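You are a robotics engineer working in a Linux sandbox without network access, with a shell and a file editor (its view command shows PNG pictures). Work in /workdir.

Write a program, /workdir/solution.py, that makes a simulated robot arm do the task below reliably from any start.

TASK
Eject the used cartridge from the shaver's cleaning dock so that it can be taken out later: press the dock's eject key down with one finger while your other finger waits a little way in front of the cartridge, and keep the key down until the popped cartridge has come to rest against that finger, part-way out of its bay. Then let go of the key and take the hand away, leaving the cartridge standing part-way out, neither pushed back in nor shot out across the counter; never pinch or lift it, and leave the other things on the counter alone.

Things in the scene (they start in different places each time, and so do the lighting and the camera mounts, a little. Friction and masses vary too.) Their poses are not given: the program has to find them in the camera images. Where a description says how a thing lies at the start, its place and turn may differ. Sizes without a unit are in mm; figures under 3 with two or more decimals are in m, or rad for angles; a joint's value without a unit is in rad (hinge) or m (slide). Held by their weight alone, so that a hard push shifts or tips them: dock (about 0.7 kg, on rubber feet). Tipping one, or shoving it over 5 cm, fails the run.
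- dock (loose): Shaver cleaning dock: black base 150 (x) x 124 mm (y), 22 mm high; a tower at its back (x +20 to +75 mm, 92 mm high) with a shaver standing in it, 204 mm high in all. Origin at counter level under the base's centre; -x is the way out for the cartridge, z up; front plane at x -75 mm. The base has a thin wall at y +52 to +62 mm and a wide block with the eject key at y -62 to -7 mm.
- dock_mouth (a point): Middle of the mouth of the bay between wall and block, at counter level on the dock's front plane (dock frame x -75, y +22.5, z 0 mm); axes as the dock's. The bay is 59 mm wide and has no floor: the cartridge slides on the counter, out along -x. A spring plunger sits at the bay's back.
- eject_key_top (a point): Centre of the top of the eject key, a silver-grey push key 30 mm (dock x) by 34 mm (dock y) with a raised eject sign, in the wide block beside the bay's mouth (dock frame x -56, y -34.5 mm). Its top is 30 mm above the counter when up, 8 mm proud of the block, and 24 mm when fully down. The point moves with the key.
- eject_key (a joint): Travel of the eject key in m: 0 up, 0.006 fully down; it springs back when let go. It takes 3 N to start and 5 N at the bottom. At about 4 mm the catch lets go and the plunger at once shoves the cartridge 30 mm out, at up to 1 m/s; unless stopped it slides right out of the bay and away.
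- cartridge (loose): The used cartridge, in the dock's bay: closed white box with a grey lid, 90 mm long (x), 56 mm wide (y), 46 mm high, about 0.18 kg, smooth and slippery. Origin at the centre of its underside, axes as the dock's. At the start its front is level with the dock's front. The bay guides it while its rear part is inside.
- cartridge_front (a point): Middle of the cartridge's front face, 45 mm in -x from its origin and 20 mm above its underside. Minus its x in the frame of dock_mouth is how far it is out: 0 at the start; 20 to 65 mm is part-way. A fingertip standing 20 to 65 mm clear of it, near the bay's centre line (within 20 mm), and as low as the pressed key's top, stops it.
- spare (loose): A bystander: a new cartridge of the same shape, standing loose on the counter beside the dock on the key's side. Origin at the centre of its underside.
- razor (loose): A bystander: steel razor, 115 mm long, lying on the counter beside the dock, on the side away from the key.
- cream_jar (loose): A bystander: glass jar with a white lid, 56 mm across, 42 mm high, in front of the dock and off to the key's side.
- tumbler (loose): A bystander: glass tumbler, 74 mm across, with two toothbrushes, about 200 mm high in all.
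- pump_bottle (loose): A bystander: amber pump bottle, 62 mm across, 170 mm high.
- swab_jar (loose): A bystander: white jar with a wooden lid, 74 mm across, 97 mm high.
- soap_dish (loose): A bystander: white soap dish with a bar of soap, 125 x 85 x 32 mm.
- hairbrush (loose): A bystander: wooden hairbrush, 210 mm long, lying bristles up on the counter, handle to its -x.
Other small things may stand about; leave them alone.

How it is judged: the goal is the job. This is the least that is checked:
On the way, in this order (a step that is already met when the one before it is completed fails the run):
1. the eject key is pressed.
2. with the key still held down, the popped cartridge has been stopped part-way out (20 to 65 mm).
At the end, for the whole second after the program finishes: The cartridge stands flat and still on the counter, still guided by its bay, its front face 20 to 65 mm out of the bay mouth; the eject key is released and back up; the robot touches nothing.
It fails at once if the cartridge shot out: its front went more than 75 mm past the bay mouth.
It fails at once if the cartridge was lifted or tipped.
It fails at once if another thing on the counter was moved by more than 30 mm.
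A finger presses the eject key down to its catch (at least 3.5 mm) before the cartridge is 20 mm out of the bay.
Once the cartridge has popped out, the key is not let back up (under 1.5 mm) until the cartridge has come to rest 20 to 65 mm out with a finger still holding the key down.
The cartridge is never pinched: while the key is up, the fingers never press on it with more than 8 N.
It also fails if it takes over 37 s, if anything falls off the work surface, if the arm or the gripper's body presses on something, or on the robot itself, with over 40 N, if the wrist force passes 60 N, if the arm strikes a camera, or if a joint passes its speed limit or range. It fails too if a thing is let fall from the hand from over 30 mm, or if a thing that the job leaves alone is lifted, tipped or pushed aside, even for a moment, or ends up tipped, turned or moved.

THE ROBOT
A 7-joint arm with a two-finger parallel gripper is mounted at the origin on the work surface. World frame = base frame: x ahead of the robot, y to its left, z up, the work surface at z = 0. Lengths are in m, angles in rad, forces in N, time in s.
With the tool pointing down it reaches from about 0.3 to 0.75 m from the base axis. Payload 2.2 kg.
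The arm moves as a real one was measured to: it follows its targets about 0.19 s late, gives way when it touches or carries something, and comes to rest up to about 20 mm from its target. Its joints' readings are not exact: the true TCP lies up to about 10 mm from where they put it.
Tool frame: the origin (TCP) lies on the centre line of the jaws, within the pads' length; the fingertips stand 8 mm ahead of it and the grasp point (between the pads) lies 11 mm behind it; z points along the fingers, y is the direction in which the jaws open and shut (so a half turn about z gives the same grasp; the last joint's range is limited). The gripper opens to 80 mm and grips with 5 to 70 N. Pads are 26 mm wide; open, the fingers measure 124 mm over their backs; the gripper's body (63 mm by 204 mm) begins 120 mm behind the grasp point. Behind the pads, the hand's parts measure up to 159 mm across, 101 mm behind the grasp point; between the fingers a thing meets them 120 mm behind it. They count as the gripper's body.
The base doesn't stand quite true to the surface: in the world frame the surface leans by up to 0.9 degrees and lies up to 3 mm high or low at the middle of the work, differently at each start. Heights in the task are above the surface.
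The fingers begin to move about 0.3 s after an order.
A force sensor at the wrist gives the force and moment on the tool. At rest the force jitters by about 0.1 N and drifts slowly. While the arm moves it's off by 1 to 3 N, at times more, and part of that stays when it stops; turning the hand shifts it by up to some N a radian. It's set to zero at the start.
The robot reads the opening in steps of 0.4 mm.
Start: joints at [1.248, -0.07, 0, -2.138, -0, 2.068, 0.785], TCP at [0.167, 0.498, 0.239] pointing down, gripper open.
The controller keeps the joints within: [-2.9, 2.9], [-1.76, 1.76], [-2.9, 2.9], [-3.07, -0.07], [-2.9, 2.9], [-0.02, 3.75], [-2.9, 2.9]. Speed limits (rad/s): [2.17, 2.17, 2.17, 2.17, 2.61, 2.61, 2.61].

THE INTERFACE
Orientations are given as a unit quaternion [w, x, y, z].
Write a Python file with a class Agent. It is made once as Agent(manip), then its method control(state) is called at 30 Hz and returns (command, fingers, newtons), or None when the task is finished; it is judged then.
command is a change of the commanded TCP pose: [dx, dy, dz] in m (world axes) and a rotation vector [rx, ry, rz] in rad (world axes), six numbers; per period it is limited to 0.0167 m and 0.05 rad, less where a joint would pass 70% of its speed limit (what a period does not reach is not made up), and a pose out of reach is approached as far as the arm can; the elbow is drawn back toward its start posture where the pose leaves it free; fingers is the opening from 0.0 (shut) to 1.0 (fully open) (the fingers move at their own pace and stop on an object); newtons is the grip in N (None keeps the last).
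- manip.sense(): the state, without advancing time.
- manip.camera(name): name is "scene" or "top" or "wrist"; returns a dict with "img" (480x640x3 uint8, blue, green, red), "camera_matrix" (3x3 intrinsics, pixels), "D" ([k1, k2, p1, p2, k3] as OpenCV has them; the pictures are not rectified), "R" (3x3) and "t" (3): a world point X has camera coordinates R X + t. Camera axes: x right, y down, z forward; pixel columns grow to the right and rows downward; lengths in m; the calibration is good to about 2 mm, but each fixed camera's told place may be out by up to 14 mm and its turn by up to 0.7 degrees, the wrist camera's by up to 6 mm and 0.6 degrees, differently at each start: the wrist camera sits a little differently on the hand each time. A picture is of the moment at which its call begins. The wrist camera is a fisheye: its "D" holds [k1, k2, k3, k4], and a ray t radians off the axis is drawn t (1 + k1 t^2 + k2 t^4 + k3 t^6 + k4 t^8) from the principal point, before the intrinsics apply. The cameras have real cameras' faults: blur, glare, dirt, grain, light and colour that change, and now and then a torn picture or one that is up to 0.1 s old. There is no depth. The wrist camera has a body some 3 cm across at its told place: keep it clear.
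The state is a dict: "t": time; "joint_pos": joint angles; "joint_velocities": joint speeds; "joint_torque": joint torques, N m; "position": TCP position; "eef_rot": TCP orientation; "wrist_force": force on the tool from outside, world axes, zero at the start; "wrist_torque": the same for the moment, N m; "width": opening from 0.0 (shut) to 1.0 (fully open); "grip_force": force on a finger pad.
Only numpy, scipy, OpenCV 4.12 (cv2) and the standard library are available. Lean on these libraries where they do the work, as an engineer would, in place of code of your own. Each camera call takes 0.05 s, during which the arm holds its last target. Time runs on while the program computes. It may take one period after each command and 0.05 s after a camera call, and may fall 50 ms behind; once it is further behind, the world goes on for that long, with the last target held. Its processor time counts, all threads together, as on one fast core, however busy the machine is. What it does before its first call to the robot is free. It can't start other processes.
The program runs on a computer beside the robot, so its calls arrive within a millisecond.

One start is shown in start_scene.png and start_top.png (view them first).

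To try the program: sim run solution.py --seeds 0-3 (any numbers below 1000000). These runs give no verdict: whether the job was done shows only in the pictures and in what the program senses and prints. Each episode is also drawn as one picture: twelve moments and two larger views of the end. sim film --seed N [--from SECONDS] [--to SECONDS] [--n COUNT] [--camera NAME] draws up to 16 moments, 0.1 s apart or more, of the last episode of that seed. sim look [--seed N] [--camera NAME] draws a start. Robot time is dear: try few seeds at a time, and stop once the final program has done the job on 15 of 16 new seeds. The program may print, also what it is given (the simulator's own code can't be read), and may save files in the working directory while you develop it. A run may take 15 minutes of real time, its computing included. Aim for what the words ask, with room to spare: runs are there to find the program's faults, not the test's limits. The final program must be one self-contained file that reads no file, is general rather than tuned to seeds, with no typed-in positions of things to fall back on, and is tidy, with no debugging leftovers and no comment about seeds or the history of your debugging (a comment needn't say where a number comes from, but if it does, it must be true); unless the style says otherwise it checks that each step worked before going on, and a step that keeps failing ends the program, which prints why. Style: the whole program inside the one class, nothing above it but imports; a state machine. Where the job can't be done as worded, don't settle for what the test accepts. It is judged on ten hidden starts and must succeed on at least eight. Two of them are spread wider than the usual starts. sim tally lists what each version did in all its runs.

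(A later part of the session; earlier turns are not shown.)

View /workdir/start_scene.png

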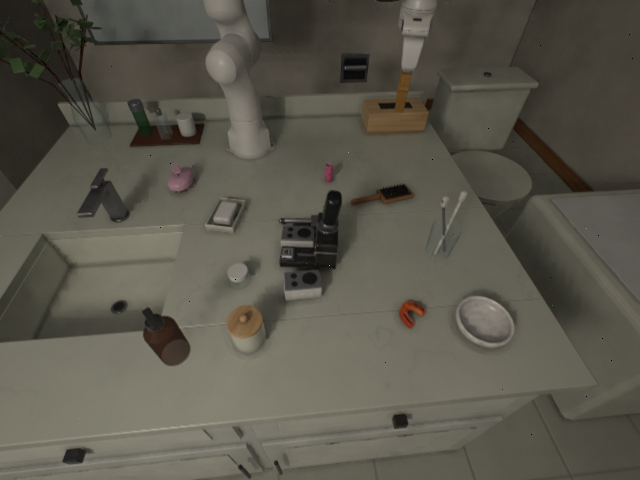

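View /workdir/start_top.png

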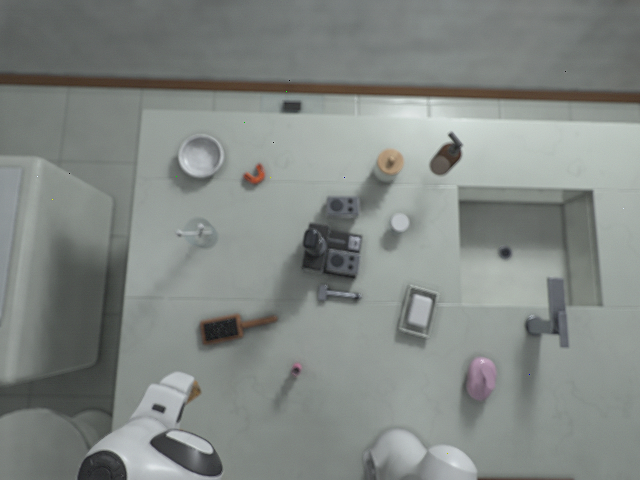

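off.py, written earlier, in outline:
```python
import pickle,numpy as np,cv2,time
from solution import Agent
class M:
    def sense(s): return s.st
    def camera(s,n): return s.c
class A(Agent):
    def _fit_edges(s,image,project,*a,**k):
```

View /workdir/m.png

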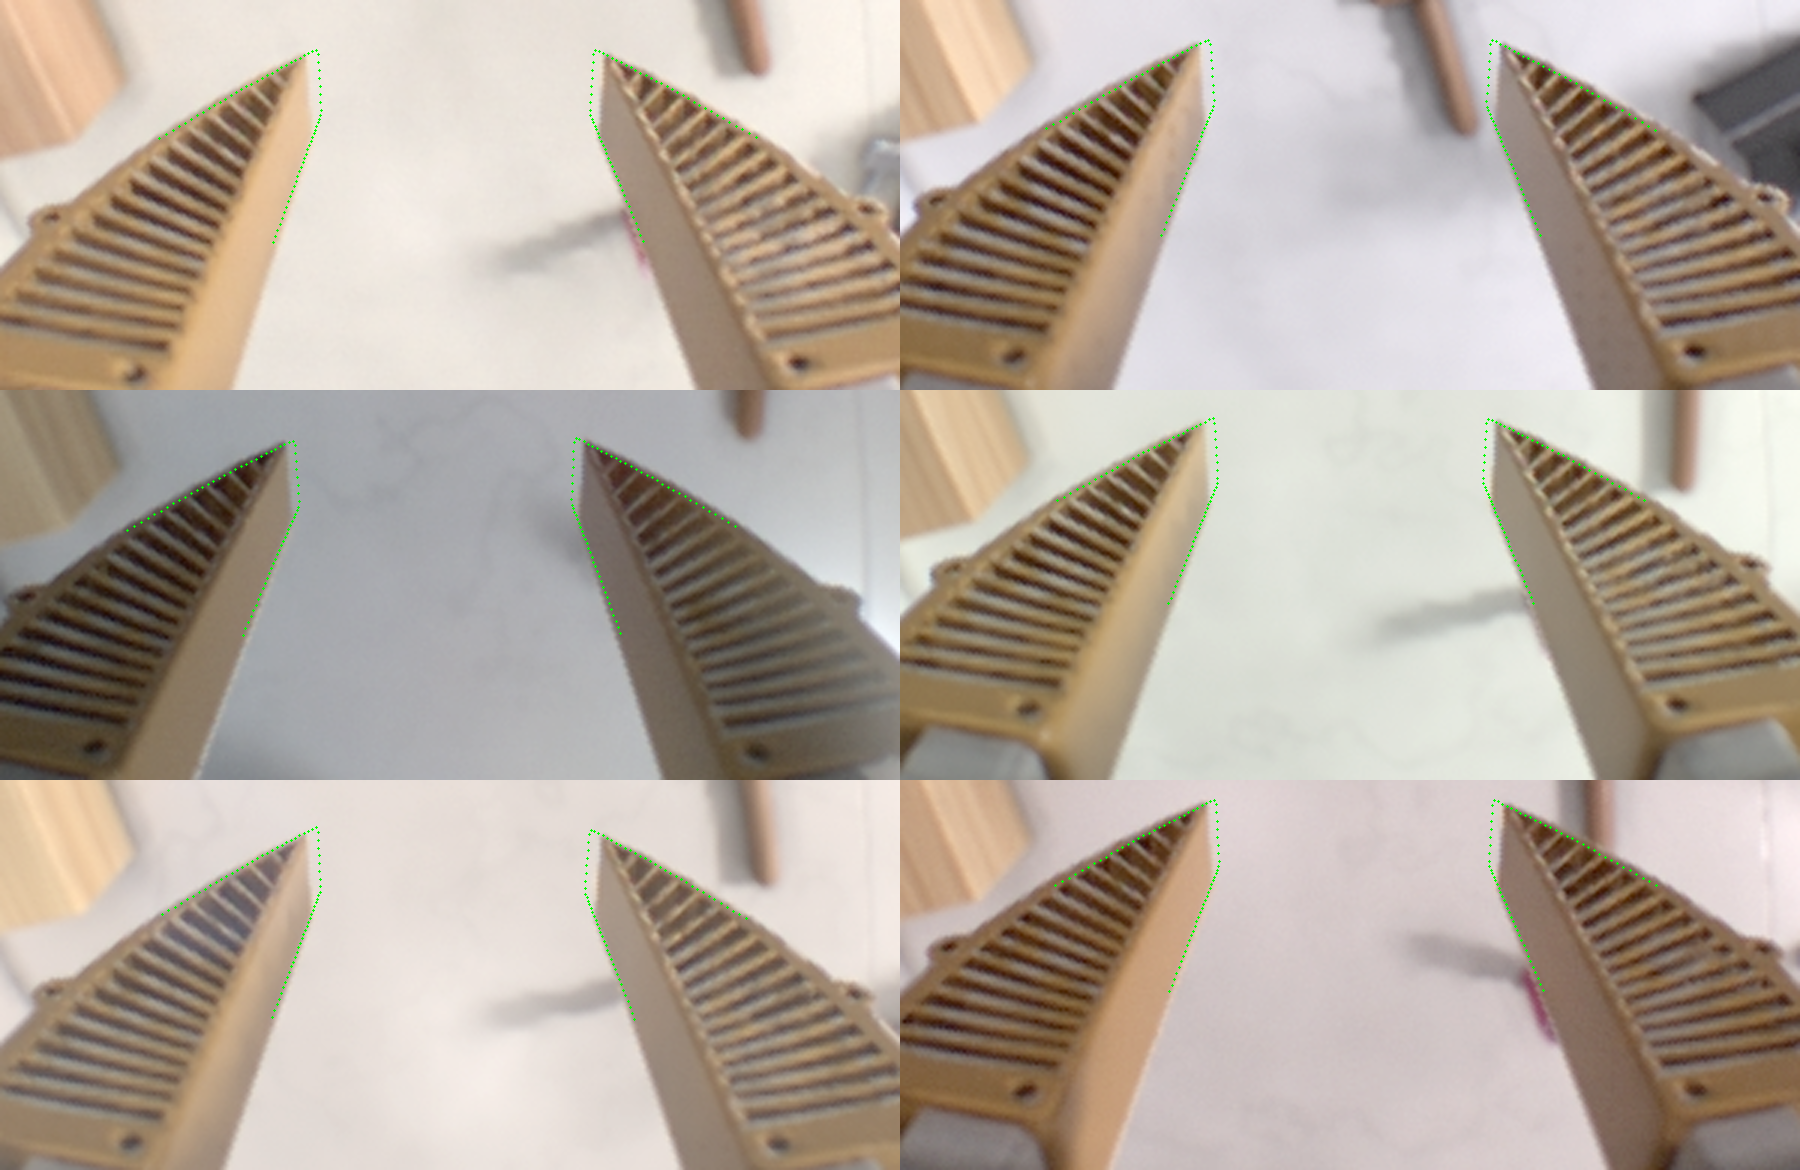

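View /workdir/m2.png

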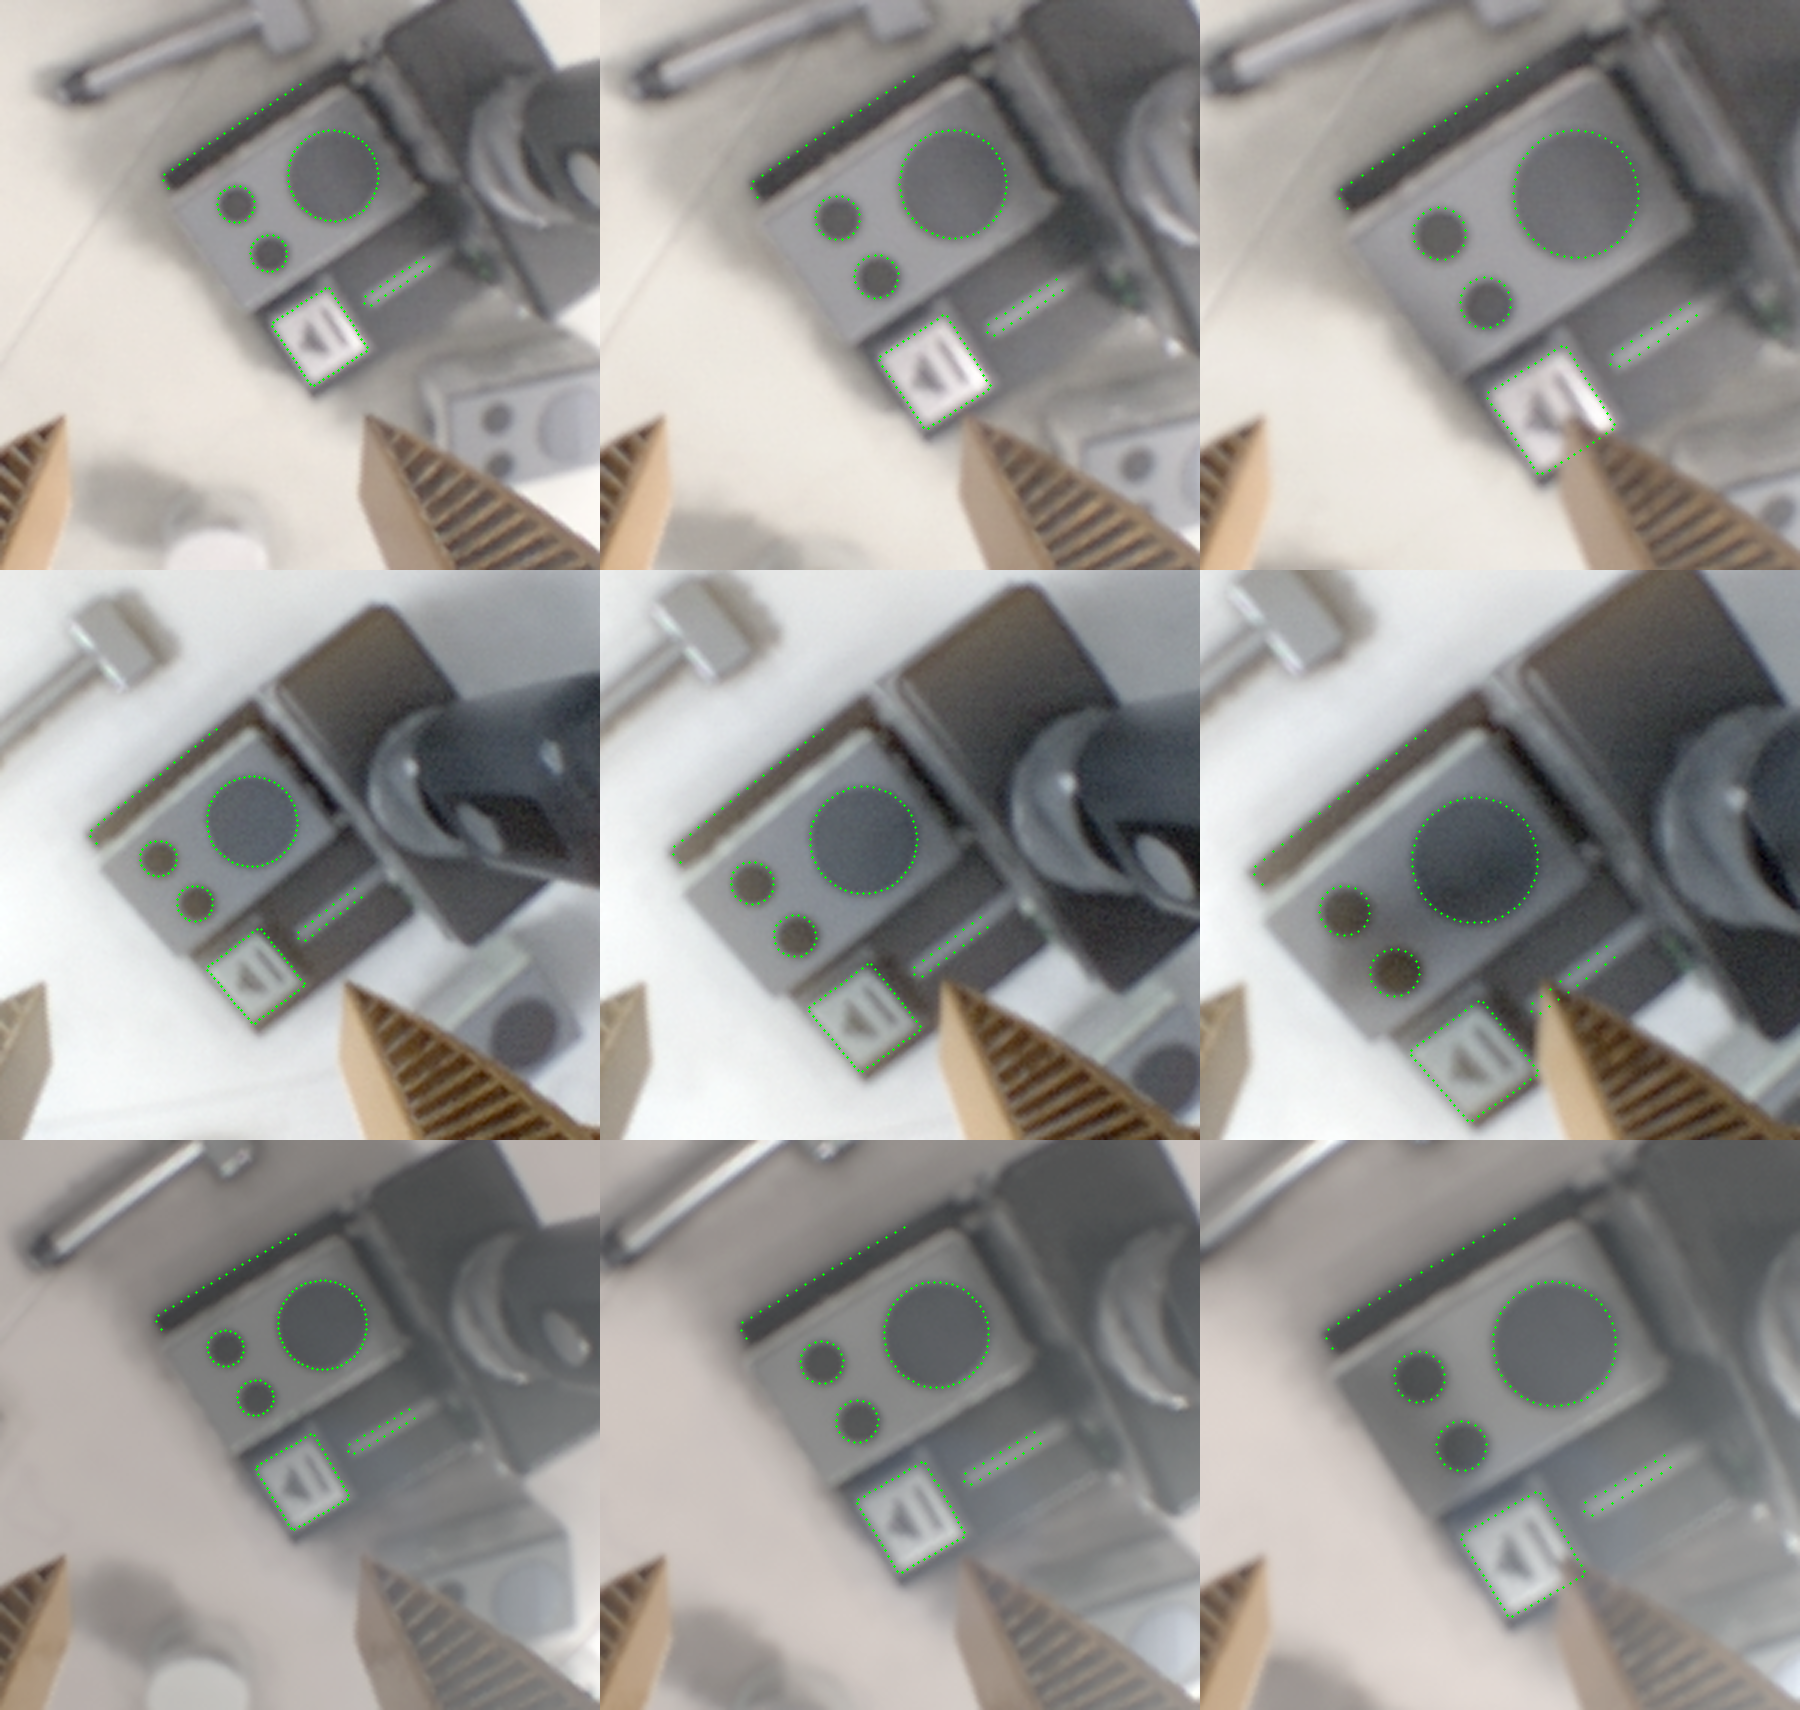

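```bash
cd /workdir; mkdir -p looks; for s in $(seq 10 39); do for c in wrist top; do f=$(sim look --seed $s --camera $c | awk '{print $2}'); cp $f looks/${c}_$s.png; done; done
cat > ffit.py <<'E'
from off import *
from scipy.optimize import least_squares
d=pickle.load(open('data/s0.pkl','rb')); m=M(); m.st=d['st']; m.c=d['wrist']; a=A(m)
imgs=[cv2.imread(f'looks/wrist_{s}.png') for s in range(10,40)]
for im in imgs: m.c=dict(m.c,img=im); a._note_fingers(a._wrist_picture())
maps=a.finger_maps
def outline(q): return np.array([(13,q[0],-92),(12.5,q[1],-77),(12,q[2],-62),(11,q[3],-27),(q[5],q[4],8),(q[5],q[6],8),(-q[5],q[6],8),(-q[7],40,-42),(-q[8],40,-92)],float)
def pts(q):
    o=outline(q); E=[]
    for (A_,B),n in zip(zip(o[:-1],o[1:]),(0,0,14,14,0,8,16,20)):
        for u in (np.arange(n)+.5)/max(n,1): E.append([A_+u*(B-A_),A_+(u+.01)*(B-A_)])
    E=np.array(E); return np.vstack([E[:,::-1],E*[1,-1,1]]).reshape(-1,3)/1000
q=np.array([68,66,63,53,41,9.5,40,11,13.])
sp=np.repeat([.003,.002],3)
for it in range(8):
    obs=[];Es=[]
    for mp in maps:
        P=pts(q); e,s=a._fit_edges(mp,lambda e:a._project(a._remounted(a.mount,np.r_[e,0,0,0]),P),np.zeros(3),np.full(3,.002),14); e=np.r_[e,0,0,0]; Es.append(np.r_[e[:3]*1000,s])
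        ends=a.last[1].reshape(-1,2,2); al=ends[:,1]-ends[:,0]; n=al[:,::-1]*[-1,1]/np.linalg.norm(al,axis=1,keepdims=True)
        st=np.arange(-3,3.1,.25); L=ends[:,:1]+st[:,None]*n[:,None]; r=a._sample(mp,L+.75*n[:,None])-a._sample(mp,L-.75*n[:,None])
        obs.append((e,ends[:,0]+st[r.argmax(1),None]*n,n))
    me=np.mean([o[0] for o in obs],0)
    def res(z):
        P=pts(z[:9]); dd=np.r_[z[9:]/1000,0,0,0]
        return np.concatenate([np.sum((a._project(a._remounted(a.mount,e+dd),P)[::2]-f)*n,1) for e,f,n in obs]+[(z[:9]-q)*.01,(z[9:]+me[:3]*1000)*30])
    q=least_squares(res,np.r_[q,-me[:3]*1000],loss='soft_l1').x[:9]; print(q,np.mean(Es,0),np.std(Es,0))
print(np.array(Es).round(1))
E
python3 ffit.py
cat > tt.py <<'E'
from off import *
d=pickle.load(open('data/s0.pkl','rb')); m=M(); m.st=d['st']; a=A(m); T=[]
for im in [d['top']['img']]+[cv2.imread(f'looks/top_{s}.png') for s in range(10,39)]:
    c=dict(d['top'],img=im); p,s=a._search_dock(c); im=im.copy()
    cv2.polylines(im,[a._project(c,a._to_world(p,[[-75,-62,22],[75,-62,22],[75,62,22],[-75,62,22]])).astype('i4')],False,(0,255,0))
    im=im[90:390,170:490].copy(); cv2.putText(im,f'{s:.2f} {np.degrees(p[3]):.0f} {p[0]:.2f} {p[1]:.2f}',(5,20),0,.6,(0,0,255),2); T.append(im)
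cv2.imwrite('m.png',np.vstack([np.hstack(T[i:i+6]) for i in range(0,30,6)]))
E
python3 tt.py
```

View /workdir/m.png

```text
[68.     66.     72.036  59.5581 48.7894  8.246  40.4774 11.1536 10.3502] [ 0.26   -4.2047  7.4549  0.5801] [2.3303 2.9821 4.1656 0.0693]
[68.     66.     72.5221 61.2587 43.6719 11.3026 40.7251 10.6662 10.055 ] [ 0.1485 -0.5647  0.6541  0.8356] [2.3215 2.875  3.1815 0.0585]
[68.     66.     72.2743 61.4805 42.7593 11.529  40.7088 10.5637 10.111 ] [ 0.1649  0.0428 -0.2338  0.91  ] [2.3324 2.8562 3.0729 0.0597]
[68.     66.     72.2983 61.477  42.6658 11.5401 40.7077 10.5458 10.1082] [ 0.168   0.0069 -0.2015  0.9134] [2.3341 2.8559 3.0912 0.0571]
[68.     66.     72.2829 61.4863 42.6792 11.5357 40.7046 10.5485 10.1066] [ 0.1665 -0.0041 -0.1261  0.9127] [2.3339 2.8589 3.0865 0.0557]
[68.     66.     72.2921 61.4939 42.6445 11.5564 40.711  10.5504 10.1061] [ 0.1665  0.0085 -0.1734  0.9127] [2.3331 2.8477 3.0719 0.0588]
[68.     66.     72.2893 61.4975 42.6571 11.5362 40.7059 10.5394 10.0892] [ 0.1725  0.0081 -0.1874  0.912 ] [2.3362 2.8499 3.0981 0.057 ]
[68.     66.     72.3067 61.4855 42.6711 11.5354 40.7105 10.5574 10.0938] [ 0.172   0.0122 -0.1412  0.9171] [2.3361 2.8506 3.1005 0.0575]
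[[-3.2  2.   2.4  1. ]
 [ 2.1  3.4  3.1  0.9]
 [-0.1 -1.3 -5.4  0.9]
 [ 3.4  0.1 -2.5  0.9]
 [ 1.8  2.  -0.1  0.9]
 [-4.9 -0.1 -6.4  0.9]
 [-0.7  3.4 -3.2  1. ]
 [-0.9 -3.4 -2.8  0.9]
 [ 1.1  3.5 -1.9  0.8]
 [-2.9  0.4  1.1  0.9]
 [ 0.7 -0.  -4.2  0.9]
 [ 0.6 -2.3 -1.   0.9]
 [ 1.5  0.5  3.   1. ]
 [ 0.8  1.9 -4.3  1. ]
 [-4.  -5.6  0.1  0.9]
 [-3.1  2.  -0.7  1. ]
 [-1.   3.9  0.6  1. ]
 [ 4.2 -2.   4.1  1. ]
 [-2.2 -4.7  4.9  1. ]
 [ 1.3  3.3 -3.6  0.9]
 [ 0.6  2.   2.1  0.9]
 [ 4.3 -3.8  0.6  0.7]
 [-0.8 -0.6 -1.4  0.8]
 [ 0.3 -6.2  0.4  0.8]
 [-1.8  2.8  0.9  1. ]
 [ 1.9  1.9  4.4  1. ]
 [ 2.7 -2.1  2.5  0.9]
 [-1.  -0.6  6.   0.9]
 [ 1.3  2.8 -2.   0.9]
 [ 3.1 -2.8 -0.8  0.9]]
```

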